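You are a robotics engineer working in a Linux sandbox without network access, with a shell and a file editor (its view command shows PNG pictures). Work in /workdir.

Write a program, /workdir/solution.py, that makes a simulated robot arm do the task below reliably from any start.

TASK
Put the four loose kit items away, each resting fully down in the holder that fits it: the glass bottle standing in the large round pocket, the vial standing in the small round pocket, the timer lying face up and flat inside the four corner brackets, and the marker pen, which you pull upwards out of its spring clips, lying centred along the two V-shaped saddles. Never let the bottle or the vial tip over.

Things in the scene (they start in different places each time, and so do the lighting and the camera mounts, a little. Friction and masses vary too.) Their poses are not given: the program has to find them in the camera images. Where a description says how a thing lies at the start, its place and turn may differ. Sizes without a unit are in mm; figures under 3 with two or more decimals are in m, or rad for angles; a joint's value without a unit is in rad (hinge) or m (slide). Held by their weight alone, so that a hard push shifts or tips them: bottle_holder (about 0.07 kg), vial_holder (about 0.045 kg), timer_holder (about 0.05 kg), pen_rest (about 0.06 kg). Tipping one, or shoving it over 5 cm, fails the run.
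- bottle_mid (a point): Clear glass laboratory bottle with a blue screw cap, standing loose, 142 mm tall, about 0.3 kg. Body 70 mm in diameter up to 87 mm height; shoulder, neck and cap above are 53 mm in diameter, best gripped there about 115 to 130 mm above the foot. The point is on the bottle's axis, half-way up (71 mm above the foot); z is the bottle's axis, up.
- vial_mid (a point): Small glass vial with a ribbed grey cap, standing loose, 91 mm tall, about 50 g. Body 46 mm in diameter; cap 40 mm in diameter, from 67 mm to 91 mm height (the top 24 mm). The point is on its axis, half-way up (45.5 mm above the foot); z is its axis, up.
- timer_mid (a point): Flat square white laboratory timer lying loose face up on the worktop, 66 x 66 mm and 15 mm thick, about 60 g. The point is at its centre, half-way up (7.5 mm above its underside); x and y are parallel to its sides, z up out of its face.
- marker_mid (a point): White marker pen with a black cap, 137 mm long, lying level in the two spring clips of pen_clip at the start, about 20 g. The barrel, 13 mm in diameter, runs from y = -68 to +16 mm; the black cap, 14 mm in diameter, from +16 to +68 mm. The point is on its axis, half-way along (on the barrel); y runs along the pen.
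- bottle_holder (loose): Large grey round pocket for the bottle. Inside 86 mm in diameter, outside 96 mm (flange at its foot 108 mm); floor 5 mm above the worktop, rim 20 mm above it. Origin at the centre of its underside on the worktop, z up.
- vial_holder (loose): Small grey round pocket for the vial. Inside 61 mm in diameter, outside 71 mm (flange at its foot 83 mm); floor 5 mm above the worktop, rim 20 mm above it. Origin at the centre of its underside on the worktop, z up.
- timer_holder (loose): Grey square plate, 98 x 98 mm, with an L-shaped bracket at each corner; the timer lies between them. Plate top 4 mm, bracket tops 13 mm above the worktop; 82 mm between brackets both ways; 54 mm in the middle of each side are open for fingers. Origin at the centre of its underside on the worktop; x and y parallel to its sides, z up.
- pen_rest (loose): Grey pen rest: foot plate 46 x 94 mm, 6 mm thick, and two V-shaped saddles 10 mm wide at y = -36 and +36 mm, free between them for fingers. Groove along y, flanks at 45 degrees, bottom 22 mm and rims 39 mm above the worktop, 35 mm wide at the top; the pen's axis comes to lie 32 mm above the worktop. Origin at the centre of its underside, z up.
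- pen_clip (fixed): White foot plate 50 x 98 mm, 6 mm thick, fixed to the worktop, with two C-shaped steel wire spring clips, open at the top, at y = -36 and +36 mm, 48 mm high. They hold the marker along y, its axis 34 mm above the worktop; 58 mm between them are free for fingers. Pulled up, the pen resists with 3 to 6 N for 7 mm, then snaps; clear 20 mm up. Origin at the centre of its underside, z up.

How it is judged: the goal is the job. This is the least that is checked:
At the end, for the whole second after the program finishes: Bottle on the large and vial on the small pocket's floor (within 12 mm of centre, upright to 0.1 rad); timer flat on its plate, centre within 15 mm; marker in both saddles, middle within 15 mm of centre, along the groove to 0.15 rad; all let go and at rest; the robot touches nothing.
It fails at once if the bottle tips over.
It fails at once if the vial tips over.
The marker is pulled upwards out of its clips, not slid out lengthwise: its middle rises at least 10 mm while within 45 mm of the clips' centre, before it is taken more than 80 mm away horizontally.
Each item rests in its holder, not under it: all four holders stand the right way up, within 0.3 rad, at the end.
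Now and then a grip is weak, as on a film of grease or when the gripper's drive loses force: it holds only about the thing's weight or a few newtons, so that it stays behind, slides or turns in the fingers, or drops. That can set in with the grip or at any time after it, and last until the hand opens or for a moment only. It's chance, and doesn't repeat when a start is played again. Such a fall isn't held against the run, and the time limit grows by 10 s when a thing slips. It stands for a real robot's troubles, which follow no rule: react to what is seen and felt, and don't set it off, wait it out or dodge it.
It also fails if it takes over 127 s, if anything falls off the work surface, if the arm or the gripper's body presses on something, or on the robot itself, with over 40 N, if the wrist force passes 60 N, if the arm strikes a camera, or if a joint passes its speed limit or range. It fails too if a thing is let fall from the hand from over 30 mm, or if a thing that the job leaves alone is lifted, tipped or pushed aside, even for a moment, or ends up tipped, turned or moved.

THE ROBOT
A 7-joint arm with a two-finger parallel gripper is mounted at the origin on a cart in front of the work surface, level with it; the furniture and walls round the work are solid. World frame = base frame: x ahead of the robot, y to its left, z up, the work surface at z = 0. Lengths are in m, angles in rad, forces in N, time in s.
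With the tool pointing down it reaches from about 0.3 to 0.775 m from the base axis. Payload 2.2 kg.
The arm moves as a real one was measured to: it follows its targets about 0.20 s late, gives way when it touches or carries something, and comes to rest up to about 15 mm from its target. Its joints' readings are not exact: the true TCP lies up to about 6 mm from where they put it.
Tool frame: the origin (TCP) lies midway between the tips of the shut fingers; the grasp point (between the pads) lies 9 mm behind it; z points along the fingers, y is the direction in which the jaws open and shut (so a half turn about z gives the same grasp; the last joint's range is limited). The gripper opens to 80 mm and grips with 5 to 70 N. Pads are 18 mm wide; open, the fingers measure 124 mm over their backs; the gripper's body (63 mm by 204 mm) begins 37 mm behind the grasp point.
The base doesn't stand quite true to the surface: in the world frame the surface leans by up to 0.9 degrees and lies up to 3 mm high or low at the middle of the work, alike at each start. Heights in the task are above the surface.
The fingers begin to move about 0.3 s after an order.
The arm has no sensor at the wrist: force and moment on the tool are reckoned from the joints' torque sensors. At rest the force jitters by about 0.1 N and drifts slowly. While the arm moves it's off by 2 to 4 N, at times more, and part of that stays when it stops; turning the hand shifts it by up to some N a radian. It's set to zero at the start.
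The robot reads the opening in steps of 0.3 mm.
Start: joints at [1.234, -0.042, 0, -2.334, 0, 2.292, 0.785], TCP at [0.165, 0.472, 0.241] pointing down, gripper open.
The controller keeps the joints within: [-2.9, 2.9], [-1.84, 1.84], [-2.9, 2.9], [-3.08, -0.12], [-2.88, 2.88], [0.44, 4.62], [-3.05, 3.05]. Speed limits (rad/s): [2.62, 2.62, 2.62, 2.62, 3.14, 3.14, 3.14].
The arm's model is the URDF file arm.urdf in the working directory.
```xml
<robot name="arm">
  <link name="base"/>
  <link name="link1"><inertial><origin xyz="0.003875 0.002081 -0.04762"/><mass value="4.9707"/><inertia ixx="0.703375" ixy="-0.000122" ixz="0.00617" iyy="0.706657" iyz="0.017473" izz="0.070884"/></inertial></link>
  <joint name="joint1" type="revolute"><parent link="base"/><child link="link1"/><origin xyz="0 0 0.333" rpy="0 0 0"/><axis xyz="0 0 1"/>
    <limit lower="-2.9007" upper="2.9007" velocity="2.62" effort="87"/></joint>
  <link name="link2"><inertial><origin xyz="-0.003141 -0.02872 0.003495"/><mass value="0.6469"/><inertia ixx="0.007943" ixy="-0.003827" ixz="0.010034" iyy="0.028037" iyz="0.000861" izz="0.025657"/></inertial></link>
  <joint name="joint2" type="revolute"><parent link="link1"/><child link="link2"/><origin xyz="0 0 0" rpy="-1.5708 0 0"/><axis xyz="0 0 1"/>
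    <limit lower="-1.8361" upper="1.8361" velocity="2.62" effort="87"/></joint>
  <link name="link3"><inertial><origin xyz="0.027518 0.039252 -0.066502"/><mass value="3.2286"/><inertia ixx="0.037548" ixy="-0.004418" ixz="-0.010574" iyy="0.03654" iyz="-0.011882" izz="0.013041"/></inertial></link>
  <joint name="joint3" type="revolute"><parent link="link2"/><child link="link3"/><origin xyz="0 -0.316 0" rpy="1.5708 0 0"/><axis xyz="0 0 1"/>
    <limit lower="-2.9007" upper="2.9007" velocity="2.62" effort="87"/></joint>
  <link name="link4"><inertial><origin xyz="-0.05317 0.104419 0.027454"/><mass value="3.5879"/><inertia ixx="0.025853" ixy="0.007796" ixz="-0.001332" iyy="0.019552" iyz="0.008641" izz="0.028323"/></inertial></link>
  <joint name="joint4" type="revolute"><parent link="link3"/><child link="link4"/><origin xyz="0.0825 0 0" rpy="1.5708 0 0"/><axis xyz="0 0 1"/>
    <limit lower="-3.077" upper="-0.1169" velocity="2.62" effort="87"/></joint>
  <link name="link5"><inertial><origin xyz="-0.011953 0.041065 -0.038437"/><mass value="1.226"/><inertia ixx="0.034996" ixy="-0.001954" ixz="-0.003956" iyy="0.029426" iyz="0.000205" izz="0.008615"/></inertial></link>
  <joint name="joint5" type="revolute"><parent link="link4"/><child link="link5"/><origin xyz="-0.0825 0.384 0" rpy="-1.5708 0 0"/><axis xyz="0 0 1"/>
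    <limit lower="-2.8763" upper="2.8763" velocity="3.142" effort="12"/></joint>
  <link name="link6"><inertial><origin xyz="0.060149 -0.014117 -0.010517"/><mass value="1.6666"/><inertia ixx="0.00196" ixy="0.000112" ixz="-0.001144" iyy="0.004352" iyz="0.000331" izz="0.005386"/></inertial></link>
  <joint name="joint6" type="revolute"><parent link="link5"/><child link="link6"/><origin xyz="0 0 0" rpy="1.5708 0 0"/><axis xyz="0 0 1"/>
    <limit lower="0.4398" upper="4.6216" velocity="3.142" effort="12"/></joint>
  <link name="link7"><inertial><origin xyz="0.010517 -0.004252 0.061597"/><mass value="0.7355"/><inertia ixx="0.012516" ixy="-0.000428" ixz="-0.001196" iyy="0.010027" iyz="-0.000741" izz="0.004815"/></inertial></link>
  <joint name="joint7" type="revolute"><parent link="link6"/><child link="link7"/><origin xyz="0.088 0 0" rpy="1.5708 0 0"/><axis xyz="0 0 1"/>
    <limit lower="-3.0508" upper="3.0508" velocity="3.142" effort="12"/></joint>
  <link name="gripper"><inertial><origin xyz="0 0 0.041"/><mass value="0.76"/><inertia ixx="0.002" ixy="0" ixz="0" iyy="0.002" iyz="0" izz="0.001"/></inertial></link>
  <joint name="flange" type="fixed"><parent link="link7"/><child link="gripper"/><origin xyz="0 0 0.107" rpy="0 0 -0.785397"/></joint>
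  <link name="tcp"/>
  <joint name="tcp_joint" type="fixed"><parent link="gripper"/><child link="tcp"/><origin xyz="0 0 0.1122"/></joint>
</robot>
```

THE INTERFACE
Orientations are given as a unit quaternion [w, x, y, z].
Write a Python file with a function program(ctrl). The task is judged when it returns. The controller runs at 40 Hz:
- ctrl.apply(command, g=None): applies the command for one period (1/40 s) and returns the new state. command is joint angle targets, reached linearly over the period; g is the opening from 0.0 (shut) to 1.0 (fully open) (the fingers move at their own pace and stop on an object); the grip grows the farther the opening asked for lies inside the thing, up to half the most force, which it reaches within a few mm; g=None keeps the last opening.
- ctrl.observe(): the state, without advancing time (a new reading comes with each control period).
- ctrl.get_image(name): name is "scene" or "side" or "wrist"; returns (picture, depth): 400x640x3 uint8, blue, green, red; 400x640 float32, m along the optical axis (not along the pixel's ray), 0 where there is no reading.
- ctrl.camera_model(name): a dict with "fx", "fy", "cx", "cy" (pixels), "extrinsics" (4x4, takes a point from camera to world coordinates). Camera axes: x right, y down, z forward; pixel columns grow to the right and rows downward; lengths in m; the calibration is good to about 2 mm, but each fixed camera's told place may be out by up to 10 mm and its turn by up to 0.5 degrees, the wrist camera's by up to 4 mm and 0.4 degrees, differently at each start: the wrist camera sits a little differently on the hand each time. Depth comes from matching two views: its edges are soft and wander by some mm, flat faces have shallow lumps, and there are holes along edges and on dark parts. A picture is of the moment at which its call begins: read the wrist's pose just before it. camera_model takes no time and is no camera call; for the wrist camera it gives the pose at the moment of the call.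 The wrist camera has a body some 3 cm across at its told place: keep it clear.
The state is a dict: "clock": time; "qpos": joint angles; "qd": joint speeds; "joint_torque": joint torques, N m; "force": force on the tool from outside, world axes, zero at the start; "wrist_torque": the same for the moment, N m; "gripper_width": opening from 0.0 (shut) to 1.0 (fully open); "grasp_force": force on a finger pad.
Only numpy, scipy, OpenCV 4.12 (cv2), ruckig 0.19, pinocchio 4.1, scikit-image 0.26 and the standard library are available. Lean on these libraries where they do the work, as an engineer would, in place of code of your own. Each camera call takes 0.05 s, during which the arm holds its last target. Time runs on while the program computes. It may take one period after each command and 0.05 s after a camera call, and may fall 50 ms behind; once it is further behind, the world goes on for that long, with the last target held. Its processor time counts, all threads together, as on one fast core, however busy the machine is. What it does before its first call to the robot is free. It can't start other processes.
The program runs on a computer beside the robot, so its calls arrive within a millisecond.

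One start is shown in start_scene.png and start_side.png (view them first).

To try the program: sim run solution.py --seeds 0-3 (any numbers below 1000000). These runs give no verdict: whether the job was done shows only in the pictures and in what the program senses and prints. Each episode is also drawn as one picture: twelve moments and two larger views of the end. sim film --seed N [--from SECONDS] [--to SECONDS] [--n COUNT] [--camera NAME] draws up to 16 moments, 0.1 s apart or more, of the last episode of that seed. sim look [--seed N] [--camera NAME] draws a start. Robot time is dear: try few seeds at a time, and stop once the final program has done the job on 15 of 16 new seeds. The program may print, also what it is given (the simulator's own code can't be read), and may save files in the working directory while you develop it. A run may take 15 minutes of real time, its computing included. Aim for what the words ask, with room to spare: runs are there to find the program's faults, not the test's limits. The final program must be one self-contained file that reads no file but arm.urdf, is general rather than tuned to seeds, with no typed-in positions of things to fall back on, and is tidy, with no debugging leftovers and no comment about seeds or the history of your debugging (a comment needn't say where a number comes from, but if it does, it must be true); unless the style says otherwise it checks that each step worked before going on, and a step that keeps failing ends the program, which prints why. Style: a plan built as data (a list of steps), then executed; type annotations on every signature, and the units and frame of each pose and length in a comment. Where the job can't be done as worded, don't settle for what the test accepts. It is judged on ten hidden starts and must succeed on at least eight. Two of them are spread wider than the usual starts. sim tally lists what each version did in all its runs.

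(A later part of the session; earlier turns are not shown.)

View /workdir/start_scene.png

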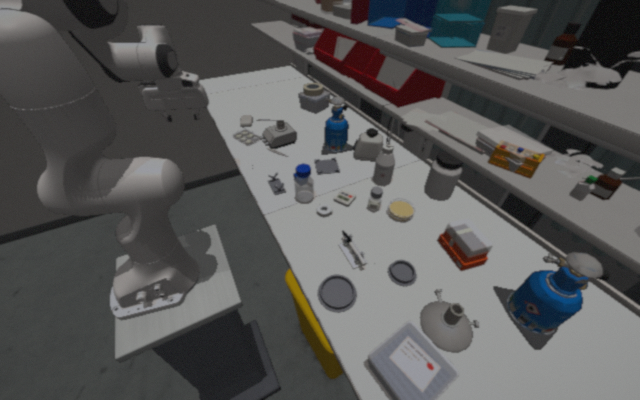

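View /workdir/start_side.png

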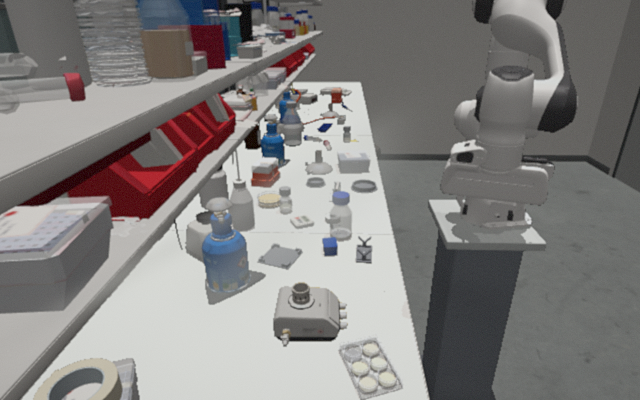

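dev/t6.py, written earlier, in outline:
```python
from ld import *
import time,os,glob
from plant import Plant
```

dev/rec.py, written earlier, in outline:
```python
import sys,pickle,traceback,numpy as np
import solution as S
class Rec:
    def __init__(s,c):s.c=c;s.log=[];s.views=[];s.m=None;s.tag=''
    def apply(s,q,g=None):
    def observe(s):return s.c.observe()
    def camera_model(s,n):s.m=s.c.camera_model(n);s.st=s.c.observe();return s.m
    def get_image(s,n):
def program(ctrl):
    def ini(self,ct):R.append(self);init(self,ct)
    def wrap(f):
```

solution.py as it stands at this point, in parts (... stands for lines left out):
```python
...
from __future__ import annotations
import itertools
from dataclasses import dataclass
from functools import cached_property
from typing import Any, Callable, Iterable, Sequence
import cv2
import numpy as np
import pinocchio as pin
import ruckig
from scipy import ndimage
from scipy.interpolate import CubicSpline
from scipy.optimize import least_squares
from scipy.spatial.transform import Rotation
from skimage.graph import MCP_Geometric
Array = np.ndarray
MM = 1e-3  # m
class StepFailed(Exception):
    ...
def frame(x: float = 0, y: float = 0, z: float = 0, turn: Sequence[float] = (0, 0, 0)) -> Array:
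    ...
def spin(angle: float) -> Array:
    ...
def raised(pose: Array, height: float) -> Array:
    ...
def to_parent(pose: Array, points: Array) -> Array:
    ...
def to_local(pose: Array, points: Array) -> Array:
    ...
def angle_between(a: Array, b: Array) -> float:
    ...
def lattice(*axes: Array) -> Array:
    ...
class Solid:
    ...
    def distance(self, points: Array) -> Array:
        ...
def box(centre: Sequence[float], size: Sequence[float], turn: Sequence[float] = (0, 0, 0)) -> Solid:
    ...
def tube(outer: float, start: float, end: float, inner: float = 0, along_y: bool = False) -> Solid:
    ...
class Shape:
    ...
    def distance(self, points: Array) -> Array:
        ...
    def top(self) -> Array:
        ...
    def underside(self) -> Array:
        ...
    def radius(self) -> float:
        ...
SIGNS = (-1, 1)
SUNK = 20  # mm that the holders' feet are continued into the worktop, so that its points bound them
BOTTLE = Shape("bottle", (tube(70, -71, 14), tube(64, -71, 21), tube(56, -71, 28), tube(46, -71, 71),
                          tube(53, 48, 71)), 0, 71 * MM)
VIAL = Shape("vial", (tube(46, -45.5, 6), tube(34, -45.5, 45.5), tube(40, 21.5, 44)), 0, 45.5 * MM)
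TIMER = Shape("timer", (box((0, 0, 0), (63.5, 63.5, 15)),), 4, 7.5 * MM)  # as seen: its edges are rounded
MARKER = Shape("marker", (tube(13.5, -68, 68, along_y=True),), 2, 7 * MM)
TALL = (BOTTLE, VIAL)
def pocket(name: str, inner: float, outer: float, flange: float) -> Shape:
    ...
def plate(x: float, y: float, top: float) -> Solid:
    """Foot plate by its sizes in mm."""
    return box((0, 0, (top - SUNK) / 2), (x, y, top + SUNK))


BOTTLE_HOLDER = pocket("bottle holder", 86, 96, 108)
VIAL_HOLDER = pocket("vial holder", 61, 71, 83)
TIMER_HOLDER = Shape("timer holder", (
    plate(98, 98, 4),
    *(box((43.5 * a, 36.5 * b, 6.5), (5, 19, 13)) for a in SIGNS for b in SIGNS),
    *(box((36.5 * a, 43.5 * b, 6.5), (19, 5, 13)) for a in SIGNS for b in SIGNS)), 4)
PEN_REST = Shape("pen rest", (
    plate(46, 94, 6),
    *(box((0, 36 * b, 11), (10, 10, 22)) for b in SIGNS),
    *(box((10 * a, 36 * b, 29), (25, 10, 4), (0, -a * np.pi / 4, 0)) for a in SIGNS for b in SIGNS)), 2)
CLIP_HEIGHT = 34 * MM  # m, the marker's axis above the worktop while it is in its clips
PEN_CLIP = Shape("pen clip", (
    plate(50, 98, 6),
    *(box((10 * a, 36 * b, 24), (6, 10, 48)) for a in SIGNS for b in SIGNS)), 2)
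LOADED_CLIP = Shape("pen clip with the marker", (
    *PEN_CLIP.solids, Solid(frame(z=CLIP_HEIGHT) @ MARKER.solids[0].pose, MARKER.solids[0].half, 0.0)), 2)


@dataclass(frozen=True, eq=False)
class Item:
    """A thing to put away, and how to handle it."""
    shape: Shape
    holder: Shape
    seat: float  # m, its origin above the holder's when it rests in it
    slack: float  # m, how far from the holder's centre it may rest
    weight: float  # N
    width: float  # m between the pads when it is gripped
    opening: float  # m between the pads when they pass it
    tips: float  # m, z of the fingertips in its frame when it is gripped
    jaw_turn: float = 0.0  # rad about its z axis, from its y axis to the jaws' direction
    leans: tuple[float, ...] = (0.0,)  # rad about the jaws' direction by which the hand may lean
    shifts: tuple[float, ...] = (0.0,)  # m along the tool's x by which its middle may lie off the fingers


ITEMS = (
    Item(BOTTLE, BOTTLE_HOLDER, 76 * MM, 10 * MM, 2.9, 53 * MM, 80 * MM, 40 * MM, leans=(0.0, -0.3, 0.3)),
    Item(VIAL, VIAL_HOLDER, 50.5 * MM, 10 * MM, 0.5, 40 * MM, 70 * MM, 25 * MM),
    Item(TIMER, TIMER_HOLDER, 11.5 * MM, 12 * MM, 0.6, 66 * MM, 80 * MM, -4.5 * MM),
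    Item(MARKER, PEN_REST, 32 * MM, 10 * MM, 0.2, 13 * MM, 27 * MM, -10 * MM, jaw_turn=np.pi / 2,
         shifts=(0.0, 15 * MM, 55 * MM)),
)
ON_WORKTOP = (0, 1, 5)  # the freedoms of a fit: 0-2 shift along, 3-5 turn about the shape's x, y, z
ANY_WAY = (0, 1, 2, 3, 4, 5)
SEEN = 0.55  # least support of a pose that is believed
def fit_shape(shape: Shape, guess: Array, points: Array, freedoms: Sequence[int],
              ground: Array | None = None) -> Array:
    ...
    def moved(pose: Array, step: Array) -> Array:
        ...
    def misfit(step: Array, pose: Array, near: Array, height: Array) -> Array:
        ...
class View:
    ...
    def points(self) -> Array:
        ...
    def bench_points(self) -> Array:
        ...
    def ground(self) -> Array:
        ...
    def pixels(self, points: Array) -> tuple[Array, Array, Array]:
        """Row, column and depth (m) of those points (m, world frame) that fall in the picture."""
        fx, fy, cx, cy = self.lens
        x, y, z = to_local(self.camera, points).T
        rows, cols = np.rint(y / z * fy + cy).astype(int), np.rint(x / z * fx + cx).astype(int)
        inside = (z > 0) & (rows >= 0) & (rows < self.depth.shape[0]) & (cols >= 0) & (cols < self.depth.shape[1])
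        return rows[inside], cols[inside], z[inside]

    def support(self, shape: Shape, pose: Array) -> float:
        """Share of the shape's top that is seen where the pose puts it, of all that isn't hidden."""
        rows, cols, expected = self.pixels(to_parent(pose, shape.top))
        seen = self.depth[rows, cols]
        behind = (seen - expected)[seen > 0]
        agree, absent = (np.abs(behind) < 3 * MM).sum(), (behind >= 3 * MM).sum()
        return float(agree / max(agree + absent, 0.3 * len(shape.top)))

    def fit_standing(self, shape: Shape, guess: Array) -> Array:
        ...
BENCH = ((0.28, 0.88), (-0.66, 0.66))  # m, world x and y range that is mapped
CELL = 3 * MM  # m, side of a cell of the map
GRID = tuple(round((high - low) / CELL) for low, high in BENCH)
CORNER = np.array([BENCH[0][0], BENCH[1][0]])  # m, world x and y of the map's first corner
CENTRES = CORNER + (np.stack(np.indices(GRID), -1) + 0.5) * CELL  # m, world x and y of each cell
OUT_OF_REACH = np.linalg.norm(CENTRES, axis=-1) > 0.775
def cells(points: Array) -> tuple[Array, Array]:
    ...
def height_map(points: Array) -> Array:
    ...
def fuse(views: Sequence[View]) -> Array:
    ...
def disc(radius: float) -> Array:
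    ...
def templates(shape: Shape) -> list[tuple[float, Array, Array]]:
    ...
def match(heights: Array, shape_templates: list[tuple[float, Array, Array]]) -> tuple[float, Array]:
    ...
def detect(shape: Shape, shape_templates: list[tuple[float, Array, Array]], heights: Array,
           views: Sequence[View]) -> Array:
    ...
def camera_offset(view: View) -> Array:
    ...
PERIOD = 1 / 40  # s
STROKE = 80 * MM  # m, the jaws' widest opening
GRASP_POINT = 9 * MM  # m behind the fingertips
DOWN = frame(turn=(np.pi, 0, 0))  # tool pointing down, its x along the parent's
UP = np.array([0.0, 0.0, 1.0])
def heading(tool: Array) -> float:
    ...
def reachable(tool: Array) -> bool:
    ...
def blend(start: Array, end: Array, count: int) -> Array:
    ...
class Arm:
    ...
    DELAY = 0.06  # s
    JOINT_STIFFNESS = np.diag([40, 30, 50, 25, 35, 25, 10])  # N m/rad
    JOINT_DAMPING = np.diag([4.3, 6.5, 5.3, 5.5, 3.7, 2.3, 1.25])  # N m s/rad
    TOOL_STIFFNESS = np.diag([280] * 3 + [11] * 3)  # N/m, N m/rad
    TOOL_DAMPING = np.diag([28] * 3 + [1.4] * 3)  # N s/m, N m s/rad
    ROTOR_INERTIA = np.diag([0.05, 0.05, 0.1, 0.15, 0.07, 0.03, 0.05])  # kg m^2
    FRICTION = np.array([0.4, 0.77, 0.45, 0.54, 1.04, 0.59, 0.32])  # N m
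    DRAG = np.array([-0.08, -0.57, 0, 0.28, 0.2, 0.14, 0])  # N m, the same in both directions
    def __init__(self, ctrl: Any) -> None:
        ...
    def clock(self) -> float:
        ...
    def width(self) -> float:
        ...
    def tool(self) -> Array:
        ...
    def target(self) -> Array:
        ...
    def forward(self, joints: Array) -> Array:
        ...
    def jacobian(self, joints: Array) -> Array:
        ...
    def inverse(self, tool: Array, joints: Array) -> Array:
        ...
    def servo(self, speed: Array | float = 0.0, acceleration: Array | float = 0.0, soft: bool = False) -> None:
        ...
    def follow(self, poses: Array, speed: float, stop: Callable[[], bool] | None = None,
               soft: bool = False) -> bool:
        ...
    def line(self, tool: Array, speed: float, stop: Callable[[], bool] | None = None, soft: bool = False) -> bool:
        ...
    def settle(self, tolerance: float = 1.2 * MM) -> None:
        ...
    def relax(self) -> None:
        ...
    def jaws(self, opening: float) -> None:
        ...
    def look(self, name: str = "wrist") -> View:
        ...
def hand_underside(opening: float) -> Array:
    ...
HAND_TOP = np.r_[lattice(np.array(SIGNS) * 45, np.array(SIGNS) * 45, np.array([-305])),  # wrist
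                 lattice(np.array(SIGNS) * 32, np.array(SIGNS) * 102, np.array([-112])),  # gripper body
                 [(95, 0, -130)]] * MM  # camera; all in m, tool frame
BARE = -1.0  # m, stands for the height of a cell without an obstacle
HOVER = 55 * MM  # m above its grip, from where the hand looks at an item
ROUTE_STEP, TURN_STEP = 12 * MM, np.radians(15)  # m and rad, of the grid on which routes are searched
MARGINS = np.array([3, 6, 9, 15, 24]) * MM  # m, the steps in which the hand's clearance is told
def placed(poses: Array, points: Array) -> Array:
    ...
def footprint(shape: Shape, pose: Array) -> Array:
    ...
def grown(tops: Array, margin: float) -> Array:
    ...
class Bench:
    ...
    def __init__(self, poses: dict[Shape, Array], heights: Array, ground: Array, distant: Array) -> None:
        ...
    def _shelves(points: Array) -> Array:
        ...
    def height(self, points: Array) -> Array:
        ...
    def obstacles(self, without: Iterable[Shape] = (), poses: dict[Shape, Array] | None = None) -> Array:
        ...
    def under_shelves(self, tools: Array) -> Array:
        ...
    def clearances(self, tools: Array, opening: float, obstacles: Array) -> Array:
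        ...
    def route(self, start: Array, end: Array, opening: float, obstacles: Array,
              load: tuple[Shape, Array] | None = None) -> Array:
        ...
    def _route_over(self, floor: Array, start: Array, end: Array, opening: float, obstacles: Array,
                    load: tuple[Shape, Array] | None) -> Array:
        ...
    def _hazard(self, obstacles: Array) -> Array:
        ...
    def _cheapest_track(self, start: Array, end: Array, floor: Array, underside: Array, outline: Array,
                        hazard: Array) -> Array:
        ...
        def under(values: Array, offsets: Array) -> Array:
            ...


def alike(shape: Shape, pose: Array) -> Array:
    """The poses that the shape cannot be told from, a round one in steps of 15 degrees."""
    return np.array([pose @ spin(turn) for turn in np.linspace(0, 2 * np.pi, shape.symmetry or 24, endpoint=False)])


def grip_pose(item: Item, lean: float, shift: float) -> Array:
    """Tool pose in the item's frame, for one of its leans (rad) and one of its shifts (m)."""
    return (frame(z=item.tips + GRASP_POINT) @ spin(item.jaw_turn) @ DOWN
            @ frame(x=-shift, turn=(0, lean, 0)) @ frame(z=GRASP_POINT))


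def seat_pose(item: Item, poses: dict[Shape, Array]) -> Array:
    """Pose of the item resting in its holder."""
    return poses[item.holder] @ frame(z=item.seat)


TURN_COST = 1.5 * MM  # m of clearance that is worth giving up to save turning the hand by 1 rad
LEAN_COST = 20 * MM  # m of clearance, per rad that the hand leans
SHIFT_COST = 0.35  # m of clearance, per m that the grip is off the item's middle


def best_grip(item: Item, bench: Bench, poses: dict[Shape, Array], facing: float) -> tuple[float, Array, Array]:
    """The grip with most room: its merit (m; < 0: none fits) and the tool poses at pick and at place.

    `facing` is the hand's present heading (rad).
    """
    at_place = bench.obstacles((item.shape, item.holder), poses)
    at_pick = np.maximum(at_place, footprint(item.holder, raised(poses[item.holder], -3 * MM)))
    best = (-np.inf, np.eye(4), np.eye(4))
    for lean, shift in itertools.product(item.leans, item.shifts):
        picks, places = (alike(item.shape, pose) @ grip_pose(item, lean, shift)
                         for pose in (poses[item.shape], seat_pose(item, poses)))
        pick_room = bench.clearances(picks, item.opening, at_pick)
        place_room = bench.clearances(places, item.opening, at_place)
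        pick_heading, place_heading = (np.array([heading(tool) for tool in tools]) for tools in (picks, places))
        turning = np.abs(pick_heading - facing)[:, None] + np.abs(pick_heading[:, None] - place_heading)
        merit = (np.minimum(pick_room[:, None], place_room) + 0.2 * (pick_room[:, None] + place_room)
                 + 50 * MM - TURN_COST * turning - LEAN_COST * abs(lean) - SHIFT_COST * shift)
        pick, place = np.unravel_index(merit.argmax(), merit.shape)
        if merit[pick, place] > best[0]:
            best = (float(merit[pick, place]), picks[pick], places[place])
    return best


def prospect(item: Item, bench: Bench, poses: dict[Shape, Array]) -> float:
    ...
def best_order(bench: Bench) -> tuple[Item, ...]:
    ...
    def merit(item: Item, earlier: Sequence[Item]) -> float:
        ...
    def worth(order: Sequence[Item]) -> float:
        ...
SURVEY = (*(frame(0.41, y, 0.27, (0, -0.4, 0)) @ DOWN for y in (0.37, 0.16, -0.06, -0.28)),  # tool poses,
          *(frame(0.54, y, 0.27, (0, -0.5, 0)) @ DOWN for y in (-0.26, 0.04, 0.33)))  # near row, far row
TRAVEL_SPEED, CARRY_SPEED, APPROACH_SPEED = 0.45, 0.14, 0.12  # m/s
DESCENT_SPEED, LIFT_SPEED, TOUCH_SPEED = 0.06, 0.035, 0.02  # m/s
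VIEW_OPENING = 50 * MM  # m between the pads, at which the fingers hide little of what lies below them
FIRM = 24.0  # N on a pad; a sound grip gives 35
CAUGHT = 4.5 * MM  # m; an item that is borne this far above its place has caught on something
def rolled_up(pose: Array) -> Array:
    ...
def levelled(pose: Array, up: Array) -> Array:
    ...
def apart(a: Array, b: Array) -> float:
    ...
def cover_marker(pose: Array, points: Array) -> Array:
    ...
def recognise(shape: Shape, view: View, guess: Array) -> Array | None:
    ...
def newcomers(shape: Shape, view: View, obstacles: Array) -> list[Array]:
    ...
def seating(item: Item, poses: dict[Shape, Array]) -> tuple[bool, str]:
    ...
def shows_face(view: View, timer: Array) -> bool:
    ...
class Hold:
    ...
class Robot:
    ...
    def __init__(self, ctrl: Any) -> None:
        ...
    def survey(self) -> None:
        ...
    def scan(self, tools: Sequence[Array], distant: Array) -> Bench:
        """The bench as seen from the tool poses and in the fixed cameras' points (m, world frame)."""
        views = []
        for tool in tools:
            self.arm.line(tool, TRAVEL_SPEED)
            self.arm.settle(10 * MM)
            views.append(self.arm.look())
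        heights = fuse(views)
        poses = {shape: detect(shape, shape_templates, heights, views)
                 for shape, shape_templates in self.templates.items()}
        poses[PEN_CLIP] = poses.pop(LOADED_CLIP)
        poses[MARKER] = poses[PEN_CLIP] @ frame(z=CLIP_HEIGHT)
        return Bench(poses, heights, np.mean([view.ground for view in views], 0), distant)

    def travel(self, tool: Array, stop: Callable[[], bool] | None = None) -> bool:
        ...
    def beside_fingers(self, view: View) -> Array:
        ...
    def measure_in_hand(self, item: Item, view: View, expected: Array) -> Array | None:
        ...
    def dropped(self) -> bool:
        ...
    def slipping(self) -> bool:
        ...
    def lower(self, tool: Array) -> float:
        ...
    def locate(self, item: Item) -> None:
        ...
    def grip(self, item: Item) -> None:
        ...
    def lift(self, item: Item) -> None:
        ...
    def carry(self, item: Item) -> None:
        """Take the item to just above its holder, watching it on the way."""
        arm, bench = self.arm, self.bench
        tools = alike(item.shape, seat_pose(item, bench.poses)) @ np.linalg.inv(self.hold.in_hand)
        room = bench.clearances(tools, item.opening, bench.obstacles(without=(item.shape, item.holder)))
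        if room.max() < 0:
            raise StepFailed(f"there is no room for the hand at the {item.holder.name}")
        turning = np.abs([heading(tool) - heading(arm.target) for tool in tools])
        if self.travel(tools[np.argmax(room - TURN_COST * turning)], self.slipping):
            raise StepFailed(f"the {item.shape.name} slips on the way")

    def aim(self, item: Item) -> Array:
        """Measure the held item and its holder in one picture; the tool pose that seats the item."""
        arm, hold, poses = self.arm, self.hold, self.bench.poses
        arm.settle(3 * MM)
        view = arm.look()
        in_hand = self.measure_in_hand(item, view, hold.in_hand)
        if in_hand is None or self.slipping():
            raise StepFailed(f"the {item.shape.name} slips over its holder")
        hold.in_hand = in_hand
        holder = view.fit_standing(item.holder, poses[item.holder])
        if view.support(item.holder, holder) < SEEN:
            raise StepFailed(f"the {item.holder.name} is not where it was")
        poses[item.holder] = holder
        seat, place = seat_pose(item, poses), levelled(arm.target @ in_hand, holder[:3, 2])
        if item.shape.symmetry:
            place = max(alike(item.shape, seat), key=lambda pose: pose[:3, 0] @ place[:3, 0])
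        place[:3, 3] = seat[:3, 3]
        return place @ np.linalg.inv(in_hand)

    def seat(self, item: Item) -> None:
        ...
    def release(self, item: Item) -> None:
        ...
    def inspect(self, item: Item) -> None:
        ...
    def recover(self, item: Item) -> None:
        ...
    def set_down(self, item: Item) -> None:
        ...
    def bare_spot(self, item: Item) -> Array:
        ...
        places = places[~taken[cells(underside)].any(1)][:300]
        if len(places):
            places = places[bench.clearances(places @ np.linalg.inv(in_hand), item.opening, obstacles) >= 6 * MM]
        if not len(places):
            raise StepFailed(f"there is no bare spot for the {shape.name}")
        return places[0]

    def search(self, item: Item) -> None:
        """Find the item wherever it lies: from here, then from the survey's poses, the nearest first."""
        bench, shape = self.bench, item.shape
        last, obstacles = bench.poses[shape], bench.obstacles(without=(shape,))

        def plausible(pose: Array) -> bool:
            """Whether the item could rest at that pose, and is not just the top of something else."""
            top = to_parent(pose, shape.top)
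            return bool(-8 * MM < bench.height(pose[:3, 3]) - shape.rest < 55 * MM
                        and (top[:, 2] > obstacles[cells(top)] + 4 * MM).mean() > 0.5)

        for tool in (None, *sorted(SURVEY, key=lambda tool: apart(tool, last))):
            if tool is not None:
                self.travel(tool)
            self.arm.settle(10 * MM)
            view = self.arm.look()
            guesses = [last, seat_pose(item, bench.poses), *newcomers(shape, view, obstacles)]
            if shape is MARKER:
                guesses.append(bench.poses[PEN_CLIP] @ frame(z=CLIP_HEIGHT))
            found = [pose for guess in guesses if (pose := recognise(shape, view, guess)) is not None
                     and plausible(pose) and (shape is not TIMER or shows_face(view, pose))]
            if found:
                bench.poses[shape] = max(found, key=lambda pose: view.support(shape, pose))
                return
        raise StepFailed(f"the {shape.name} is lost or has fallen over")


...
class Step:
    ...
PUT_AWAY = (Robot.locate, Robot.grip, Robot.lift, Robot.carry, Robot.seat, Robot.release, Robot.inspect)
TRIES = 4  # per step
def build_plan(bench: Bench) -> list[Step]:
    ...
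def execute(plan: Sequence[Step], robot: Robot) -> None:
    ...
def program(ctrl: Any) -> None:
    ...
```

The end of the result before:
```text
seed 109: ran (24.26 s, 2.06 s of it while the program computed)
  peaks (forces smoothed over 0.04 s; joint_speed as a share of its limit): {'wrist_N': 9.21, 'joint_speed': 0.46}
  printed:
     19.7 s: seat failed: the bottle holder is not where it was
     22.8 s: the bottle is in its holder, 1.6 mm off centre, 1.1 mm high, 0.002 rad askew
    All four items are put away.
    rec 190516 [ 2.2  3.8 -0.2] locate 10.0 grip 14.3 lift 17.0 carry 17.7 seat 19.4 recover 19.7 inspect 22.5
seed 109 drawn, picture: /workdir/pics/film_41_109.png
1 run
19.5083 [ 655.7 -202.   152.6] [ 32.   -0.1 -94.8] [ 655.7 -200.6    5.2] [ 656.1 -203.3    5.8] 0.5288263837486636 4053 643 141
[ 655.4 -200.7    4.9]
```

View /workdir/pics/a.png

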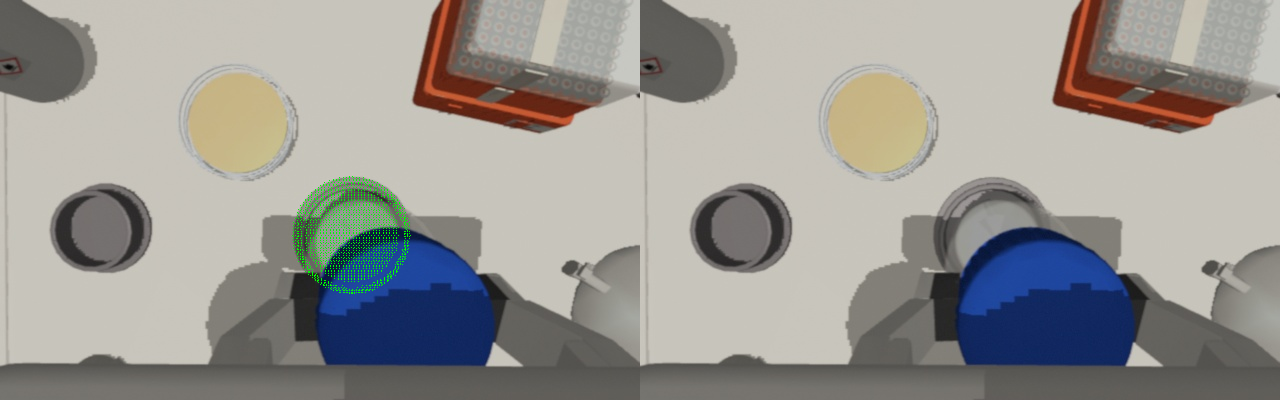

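```bash
cd /workdir; python3 - <<'E'
s=open('solution.py').read()
def R(a,b):
    global s
    assert s.count(a)==1,(a,s.count(a));s=s.replace(a,b)
R('''    def support(self, shape: Shape, pose: Array) -> float:
        """Share of the shape's top that is seen where the pose puts it, of all that isn't hidden."""
''','''    def support(self, shape: Shape, pose: Array, in_sight: float = 0.3) -> float:
        """Share of the shape's top that is seen where the pose puts it, of all that isn't hidden.

        It is marked down if less than the share `in_sight` of the top is in sight at all.
        """
''')
R('0.3 * len(shape.top)','in_sight * len(shape.top)')
R('view.support(item.holder, holder) < SEEN:','view.support(item.holder, holder, in_sight=0.12) < SEEN:  # the held item hides most of it')
R('''        heights = fuse(views)
        poses =''','''        self.arm.line(levelled(tools[-1], -UP), TRAVEL_SPEED)
        self.arm.settle(10 * MM)
        heights = fuse(views)
        poses =''')
R('''            if tool is not None:
                self.travel(tool)
            self.arm.settle(10 * MM)
            view = self.arm.look()
''','''            view = self.look_from(tool)
''')
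R('''    def search(self''','''    def look_from(self, tool: Array | None) -> View:
        """A picture from here, or from a tilted tool pose; the hand travels and is left upright."""
        arm = self.arm
        if tool is not None:
            self.travel(levelled(tool, -UP))
            arm.line(tool, TRAVEL_SPEED)
        arm.settle(10 * MM)
        view = arm.look()
        if tool is not None:
            arm.line(levelled(tool, -UP), TRAVEL_SPEED)
            arm.settle(10 * MM)
        return view

    def search(self''')
R('TRIES = 4','TRIES = 5')
open('solution.py','w').write(s)
E
awk 'length>120{print FNR": "length}' solution.py
cat > dev/t8.py <<'E'
# offline: plan every move of recorded layouts, from every survey pose, and solve the IK along it
from t6 import *
arm=Arm(Plant());bad=0;n=0
for f in sorted(glob.glob('data/r_*')):
    B,H=bench(f[7:-4])
    for S0 in (SURVEY[-1],SURVEY[2],SURVEY[4]):
      for it in ITEMS:
        st=levelled(S0,-UP);m,g,pl=best_grip(it,B,B.poses,heading(st))
        if m<0:print(f,it.shape.name,'no room at first');continue
        for a,b in ((st,raised(g,HOVER)),(raised(pl,HOVER),st)):
            n+=1
            try:
                q=arm.goal
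                for p in blend(arm.target,a,15):q=arm.inverse(p,q)
                for p in B.route(a,b,STROKE,B.obstacles()):q=arm.inverse(p,q)
            except StepFailed as e:bad+=1;print(f,it.shape.name,e)
print(bad,'of',n)
E
cd dev; OMP_NUM_THREADS=1 python3 t8.py; cd ..; sim run solution.py --seeds 109,111
```

```text
data/r_164101.pkl timer no room at first
data/r_164101.pkl marker no room at first
data/r_164101.pkl timer no room at first
data/r_164101.pkl marker no room at first
data/r_164101.pkl timer no room at first
data/r_164101.pkl marker no room at first
data/r_176696.pkl marker no room at first
data/r_176696.pkl marker no room at first
data/r_176696.pkl marker no room at first
data/r_181586.pkl timer no room at first
data/r_181586.pkl timer no room at first
data/r_181586.pkl timer no room at first
data/r_190516.pkl marker no room at first
data/r_190516.pkl marker no room at first
data/r_190516.pkl marker no room at first
data/r_197470.pkl timer the arm cannot reach [0.3 0.1 0.2]
data/r_197470.pkl timer the arm cannot reach [0.3 0.1 0.2]
data/r_197470.pkl timer the arm cannot reach [0.3 0.1 0.2]
3 of 378
seed 109: ran (67.24 s, 2.54 s of it while the program computed)
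  peaks (forces smoothed over 0.04 s; joint_speed as a share of its limit): {'wrist_N': 7.33, 'joint_speed': 0.52}
  printed:
     23.2 s: the bottle is in its holder, 0.7 mm off centre, 1.1 mm high, 0.003 rad askew
     33.4 s: the vial is in its holder, 0.3 mm off centre, 0.4 mm high, 0.035 rad askew
     46.0 s: the marker is in its holder, 1.1 mm off centre, -0.8 mm high, 0.009 rad askew
     50.7 s: lift failed: the timer slips as it is lifted
     65.9 s: the timer is in its holder, 0.0 mm off centre, -0.1 mm high, 0.002 rad askew
    All four items are put away.
seed 111: ran (80.7 s, 2.77 s of it while the program computed)
  peaks (forces smoothed over 0.04 s; joint_speed as a share of its limit): {'wrist_N': 7.41, 'joint_speed': 0.52}
  printed:
     30.6 s: the marker is in its holder, 1.7 mm off centre, -1.0 mm high, 0.011 rad askew
     42.0 s: the bottle is in its holder, 1.1 mm off centre, 0.3 mm high, 0.002 rad askew
     53.3 s: the vial is in its holder, 1.3 mm off centre, -0.1 mm high, 0.032 rad askew
     57.3 s: lift failed: the timer slips as it is lifted
     63.5 s: carry failed: the timer slips on the way
     79.3 s: the timer is in its holder, 0.7 mm off centre, -0.2 mm high, 0.002 rad askew
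    All four items are put away.
seed 109 drawn, picture: /workdir/pics/film_43_109.png
seed 111 drawn, picture: /workdir/pics/film_43_111.png
2 run
```

```bash
cd /workdir/dev; cat > t9.py <<'E'
from t6 import *
arm=Arm(Plant())
for f in sorted(glob.glob('data/r_*')):
    B,H=bench(f[7:-4]);o=[]
    for it in ITEMS:
        r=[]
        for mv in ((),(0,),(1,),(0,1)):
            P=B.poses|{ITEMS[i].shape:seat_pose(ITEMS[i],B.poses) for i in mv if ITEMS[i] is not it}
            m,g,pl=best_grip(it,B,P,0);r.append('%2d'%(B.clearances(np.array([g,pl]),it.opening,B.obstacles((it.shape,it.holder),P)).min()*1e3) if m>0 else ' X')
        o.append(it.shape.name+' '+' '.join(r))
    print(f[7:-4],' | '.join(o))
    if '197470' in f:
        it=ITEMS[2];st=levelled(SURVEY[-1],-UP);m,g,pl=best_grip(it,B,B.poses,0);print(g[:3,3]*1e3,pl[:3,3]*1e3)
        for a,b in ((st,raised(g,HOVER)),(raised(pl,HOVER),st)):print('   min radius',np.hypot(*B.route(a,b,STROKE,B.obstacles())[:,:2,3].T).min())
E
OMP_NUM_THREADS=1 python3 t9.py
```

```text
159210 bottle 24 24 24 24 | vial 24 24 24 24 | timer 15 15 15 15 | marker 15 15 15 15
164101 bottle 24 24 24 24 | vial 24 24 24 24 | timer  X 24  X 24 | marker  X  X 15 15
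165446 bottle 24 24 24 24 | vial 24 24 24 24 | timer 24 24 24 24 | marker 15 15 15 15
165851 bottle 24 24 24 24 | vial 24 24 24 24 | timer 24 24 24 24 | marker 15  3 15  3
166305 bottle 24 24 24 24 | vial 24 24 24 24 | timer 24 24 24 24 | marker  9  9  9  9
173054 bottle 24 24 24 24 | vial 24 24 24 24 | timer 24  9 24  9 | marker 15 15 15 15
173151 bottle 24 24 24 24 | vial 24 24 24 24 | timer 24 24 24 24 | marker  6  3  6  3
176696 bottle 24 24 24 24 | vial 24 24 24 24 | timer 24 24 24 24 | marker  X  3  X  3
181586 bottle 24 24 24 24 | vial 24 24 24 24 | timer  X  X 15 15 | marker 15  3 15  3
183535 bottle 24 24 24 24 | vial 24 24 24 24 | timer 24 24 24 24 | marker 15 15 15 15
183864 bottle 24 24 24 24 | vial 24 24 24 24 | timer 24 24 24 24 | marker 15 15 15 15
187862 bottle 24 24 24 24 | vial 24 24 24 24 | timer 24 24 24 24 | marker 15  X 15  X
189778 bottle 24 24 24 24 | vial 24 24 24 24 | timer 24 24 24 24 | marker  3  3 15 15
190516 bottle 24 24 24 24 | vial 24 24 24 24 | timer  3 24  3 24 | marker  X  X 15 15
194485 bottle 24 24 24 24 | vial 24 24 24 24 | timer 24 24 24 24 | marker 15 15 15 15
196959 bottle 24 24 24 24 | vial 24 24 24 24 | timer 24 24 24 24 | marker  9 15  9 15
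197470 bottle 24 24 24 24 | vial 24 24 24 24 | timer 24  X 24  X | marker 15 15 15 15
[ 647.9 -268.8    8.4] [ 381.3 -231.2    8.5]
   min radius 0.5453437183000005
   min radius 0.39623649428041313
```

```bash
cd /workdir; python3 - <<'E'
s=open('solution.py').read()
def R(a,b):
    global s
    assert s.count(a)==1,(a,s.count(a));s=s.replace(a,b)
def B(a,b,new):
    global s
    i=s.index(a);j=s.index(b,i);s=s[:i]+new+s[j:]
R('''may lie off the fingers
''','''may lie off the fingers
    rolls: tuple[float, ...] = (0.0,)  # rad about its y axis by which the hand may lean, if it is round about that
''')
R('13 * MM, 27 * MM,','13 * MM, 31 * MM,')
R('shifts=(0.0, 15 * MM, 55 * MM)),','shifts=(0.0, 15 * MM, 55 * MM), rolls=(0.0, -0.35, 0.35)),')
R('''def grip_pose(''','''def stances(item: Item, pose: Array, bench: Bench) -> Array:
    """The poses that the item cannot be told from, rolled ones too if that leaves the fingers above the worktop."""
    rolls = item.rolls if bench.height(pose[:3, 3]) > 25 * MM else (0.0,)
    return np.concatenate([alike(item.shape, pose) @ frame(turn=(0, roll, 0)) for roll in rolls])


def leaning(tools: Array) -> Array:
    """Angle (rad) of each tool pose from pointing straight down."""
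    return np.arccos(np.clip(-tools[:, 2, 2], -1, 1))


def grip_pose(''')
R('picks, places = (alike(item.shape, pose) @','picks, places = (stances(item, pose, bench) @')
R('LEAN_COST = 20 * MM','LEAN_COST = 13 * MM')
R('''TURN_COST * turning - LEAN_COST * abs(lean) - SHIFT_COST * shift)''','''TURN_COST * turning - LEAN_COST * (leaning(picks)[:, None] + leaning(places))
                 - SHIFT_COST * shift)''')
R('tools = alike(item.shape, seat_pose(item, bench.poses)) @','tools = stances(item, seat_pose(item, bench.poses), bench) @')
R('''        if self.travel(tools[np.argmax(room - TURN_COST * turning)], self.slipping):
''','''        if self.travel(tools[np.argmax(room - TURN_COST * turning - LEAN_COST * leaning(tools))], self.slipping):
''')
open('solution.py','w').write(s)
E
awk 'length>120{print FNR": "length}' solution.py; cd dev; sed -i "s/if m>0 else ' X')/+('r' if leaning(np.array([g,pl])).max()>.2 else ' ') if m>0 else ' X ')/" t9.py; OMP_NUM_THREADS=1 python3 t9.py | cut -d'|' -f1,4
```

```text
159210 bottle 24  24  24  24  | marker 15  15  15  15 
164101 bottle 24  24  24  24  | marker  3   3  15  15 
165446 bottle 24  24  24  24  | marker 15  15  15  15 
165851 bottle 24  24  24  24  | marker 15   3  15   3 
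166305 bottle 24  24  24  24  | marker  9   9   9   9 
173054 bottle 24  24  24  24  | marker 15  15  15  15 
173151 bottle 24  24  24  24  | marker  6   3   6   3 
176696 bottle 24  24  24  24  | marker  3   9r  3   9r
181586 bottle 24r 24r 24r 24r | marker 15   3r 15   3r
183535 bottle 24  24  24  24  | marker 15  15  15  15 
183864 bottle 24  24  24  24  | marker 15  15  15  15 
187862 bottle 24  24  24  24  | marker 15   X  15   X 
189778 bottle 24  24  24  24  | marker  9r  9r 15  15 
190516 bottle 24r 24r 24r 24r | marker  X   X  15  15 
194485 bottle 24  24  24  24  | marker 15  15  15  15 
196959 bottle 24  24  24  24  | marker  9  15   9  15 
197470 bottle 24r 24r 24r 24r | marker 15  15  15  15 
[ 647.9 -268.8    8.4] [ 381.3 -231.2    8.5]
   min radius 0.5453437183000005
   min radius 0.39623649428041313
```

```bash
cd /workdir/dev; cat > t10.py <<'E'
from t6 import *
it=ITEMS[3];ims=[]
for n,mv in (('165851',(0,)),('187862',(0,)),('190516',()),('173151',(0,)),('176696',()),('164101',())):
    B,H=bench(n);P=B.poses|{ITEMS[i].shape:seat_pose(ITEMS[i],B.poses) for i in mv};O=B.obstacles((it.shape,it.holder),P);print(n)
    im=cv2.applyColorMap(np.clip(B.obstacles((),P)/.2*255+20,0,255).astype(np.uint8),cv2.COLORMAP_TURBO)
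    for nm,p in (('pick',P[MARKER]),('place',seat_pose(it,P))):
        print('  ',nm,p[:2,3]*1e3,'bottle',to_local(p,P[BOTTLE][:3,3])[:2]*1e3,'vial',to_local(p,P[VIAL][:3,3])[:2]*1e3,[(B.clearances(stances(it,p,B)@grip_pose(it,0,s),it.opening,O)*1e3).clip(-1).astype(int).tolist() for s in it.shifts])
        im[cells(to_parent(p@grip_pose(it,0,0),hand_underside(.031)))]=255
    ims.append(cv2.resize(im[::-1,::-1],None,fx=1.8,fy=1.8,interpolation=0))
sheet(ims,2)
E
OMP_NUM_THREADS=1 python3 t10.py
```

View /workdir/pics/a.png

```text
165851
   pick [432.3 309.4] bottle [-271.7  305.8] vial [-361.8  561. ] [[-1, 15, -1, 9, -1, -1], [-1, 3, -1, 3, -1, -1], [-1, 3, -1, -1, -1, -1]]
   place [640.5 -62.3] bottle [-130.3  -22.4] vial [-197.  -284.6] [[-1, -1, -1, -1, -1, -1], [-1, -1, -1, -1, -1, -1], [-1, 15, -1, -1, -1, 6]]
187862
   pick [485.6 -86. ] bottle [-105.6    2.6] vial [ -47.1 -158.9] [[-1, -1, -1, -1, -1, -1], [-1, -1, -1, -1, -1, -1], [-1, -1, -1, -1, -1, -1]]
   place [384.2 276.4] bottle [  99.9 -448.2] vial [ 165.1 -289.5] [[24, -1, 24, -1, 3, -1], [24, -1, 24, -1, -1, -1], [24, -1, 24, -1, -1, -1]]
190516
   pick [609.3 213.1] bottle [ -49.7 -386.2] vial [ 84.  -12.2] [[-1, -1, -1, -1, -1, -1], [-1, -1, -1, -1, -1, -1], [-1, -1, -1, -1, -1, -1]]
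   place [427.9 142.4] bottle [  44.  -330.6] vial [270.4  -4.1] [[24, 24, 24, 9, 9, 24], [24, 24, 24, -1, 24, 24], [24, 24, 24, -1, 15, 24]]
173151
   pick [621.6 118.8] bottle [-149.6 -358. ] vial [ -25.1 -212.7] [[15, 15, 9, -1, -1, 9], [3, 3, 3, -1, -1, 3], [3, 3, -1, -1, -1, 3]]
   place [ 653.6 -305.4] bottle [-134.8   53.6] vial [-24.9 210.5] [[3, 3, -1, -1, -1, -1], [3, -1, 9, -1, -1, -1], [-1, -1, 15, -1, -1, -1]]
176696
   pick [554.1 -95. ] bottle [-86.6 -42.9] vial [ 10.7 248. ] [[-1, -1, -1, -1, -1, -1], [-1, -1, -1, -1, -1, -1], [-1, 3, -1, -1, -1, -1]]
   place [ 665.3 -253.6] bottle [186.9 -80.2] vial [ 199.1 -386.8] [[3, 3, -1, 9, 9, -1], [6, -1, -1, 9, 9, -1], [24, -1, -1, 9, 15, -1]]
164101
   pick [ 626.8 -286.3] bottle [ 409.7 -501.5] vial [110.2  12.8] [[-1, -1, -1, -1, -1, -1], [-1, -1, -1, -1, -1, -1], [3, -1, -1, -1, 3, 3]]
   place [ 616.1 -154. ] bottle [  9.  515.7] vial [-111.5  -67.1] [[15, 15, 9, -1, -1, 9], [-1, 24, -1, -1, -1, 24], [-1, 24, -1, 6, -1, 24]]
```

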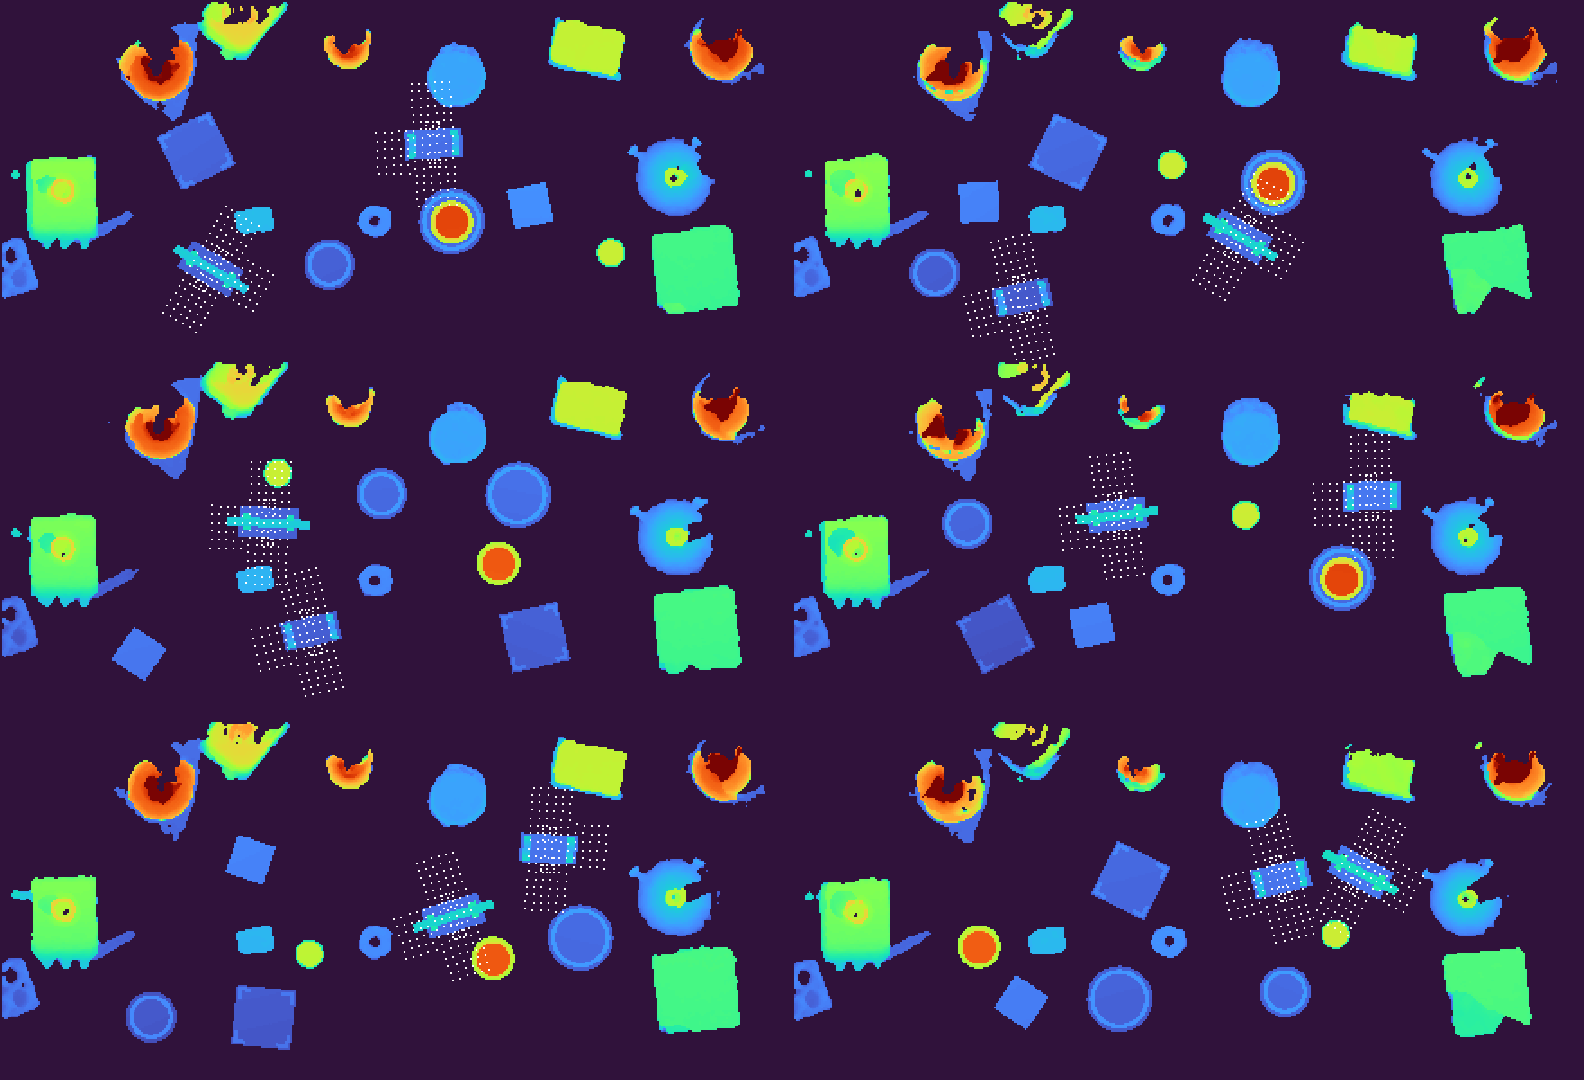

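```bash
cd /workdir; sed -i 's/shifts=(0.0, 15 \* MM, 55 \* MM)/shifts=(0.0, 15 * MM, 57 * MM)/' solution.py; cat > dev/roll.py <<'E'
import sys;sys.path[:0]=['/workdir/dev','/workdir']
import rec,solution as S,dataclasses,numpy as np
def bp(b):
    far=b.poses[S.MARKER][1,3]>0
    it=dataclasses.replace(S.ITEMS[3],**(dict(rolls=(-.35,.35),shifts=(0.,)) if far else dict(shifts=(.057,))))
    print(it.rolls,it.shifts);return [S.Step(k,it) for k in S.PUT_AWAY]
S.build_plan=bp
program=rec.program
E
sim run dev/roll.py --seeds 1,11 | grep -v drawn; for n in 196959 165446; do python3 dev/ld.py $n | grep marker; cp pics/a.png pics/r$n.png; done; python3 -c "
import cv2,numpy as np
cv2.imwrite('/workdir/pics/a.png',np.vstack([cv2.imread('/workdir/pics/r%d.png'%n)[:400] for n in (196959,165446)]))"
```

View /workdir/pics/a.png

```text
seed 1: ran (28.89 s, 1.09 s of it while the program computed)
  peaks (forces smoothed over 0.04 s; joint_speed as a share of its limit): {'wrist_N': 7.52, 'joint_speed': 0.51}
  printed:
    (-0.35, 0.35) (0.0,)
     27.3 s: the marker is in its holder, 1.2 mm off centre, -0.8 mm high, 0.013 rad askew
    All four items are put away.
    rec 196959 [ 0.3 -2.4 -0.2] locate 11.1 grip 13.8 lift 16.7 carry 17.8 seat 22.5 release 25.3 inspect 27.1
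seed 11: ran (24.79 s, 1.62 s of it while the program computed)
  peaks (forces smoothed over 0.04 s; joint_speed as a share of its limit): {'wrist_N': 1.77, 'joint_speed': 0.46}
  printed:
    (0.0, -0.35, 0.35) (0.057,)
     11.1 s: locate failed: there is no room for the hand at the marker or at its holder
     17.6 s: locate failed: there is no room for the hand at the marker or at its holder
     19.0 s: locate failed: there is no room for the hand at the marker or at its holder
     20.4 s: locate failed: there is no room for the hand at the marker or at its holder
     21.8 s: locate failed: there is no room for the hand at the marker or at its holder
    Stopped: locate failed 5 times: there is no room for the hand at the marker or at its holder
    rec 165446 [-1.2  0.8  0.7] locate 11.1 recover 11.1 locate 17.6 recover 17.6 locate 19.0 recover 19.0 locate 20.4 recover 20.4 locate 21.8 recover 21.8
2 run
locate marker 13.8 sup 0.79 0.00 item [628.  121.9  35.9] holder [ 429.2 -198.2    2.4]
grip marker 16.6 sup 0.64 0.00 item [628.  119.6  36.1] holder [ 429.2 -198.2    2.4] in hand [-2.3  0.  -9.8] [ -22.1  358.7 -933.2]
seat marker 22.6 sup 0.77 0.93 item [ 427.3 -196.9  119.4] holder [ 428.3 -201.     1.7] in hand [-2.4 -0.  -9.9] [  -9.9   30.1 -999.5]
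inspect marker 27.2 sup 0.81 0.90 item [ 428.1 -199.4   32.8] holder [ 428.4 -200.9    1.6]
recover marker 16.5 sup 0.66 0.00 item [ 599.2 -257.9   39.2] holder [404.9 279.8   0.7]
recover marker 18.9 sup 0.71 0.00 item [ 599.7 -259.    39.2] holder [404.9 279.8   0.7]
recover marker 20.3 sup 0.72 0.00 item [ 599.1 -261.1   39.2] holder [404.9 279.8   0.7]
recover marker 21.8 sup 0.75 0.00 item [ 599.8 -258.8   39.1] holder [404.9 279.8   0.7]
recover marker 23.2 sup 0.71 0.00 item [ 599.4 -259.8   39.2] holder [404.9 279.8   0.7]
```

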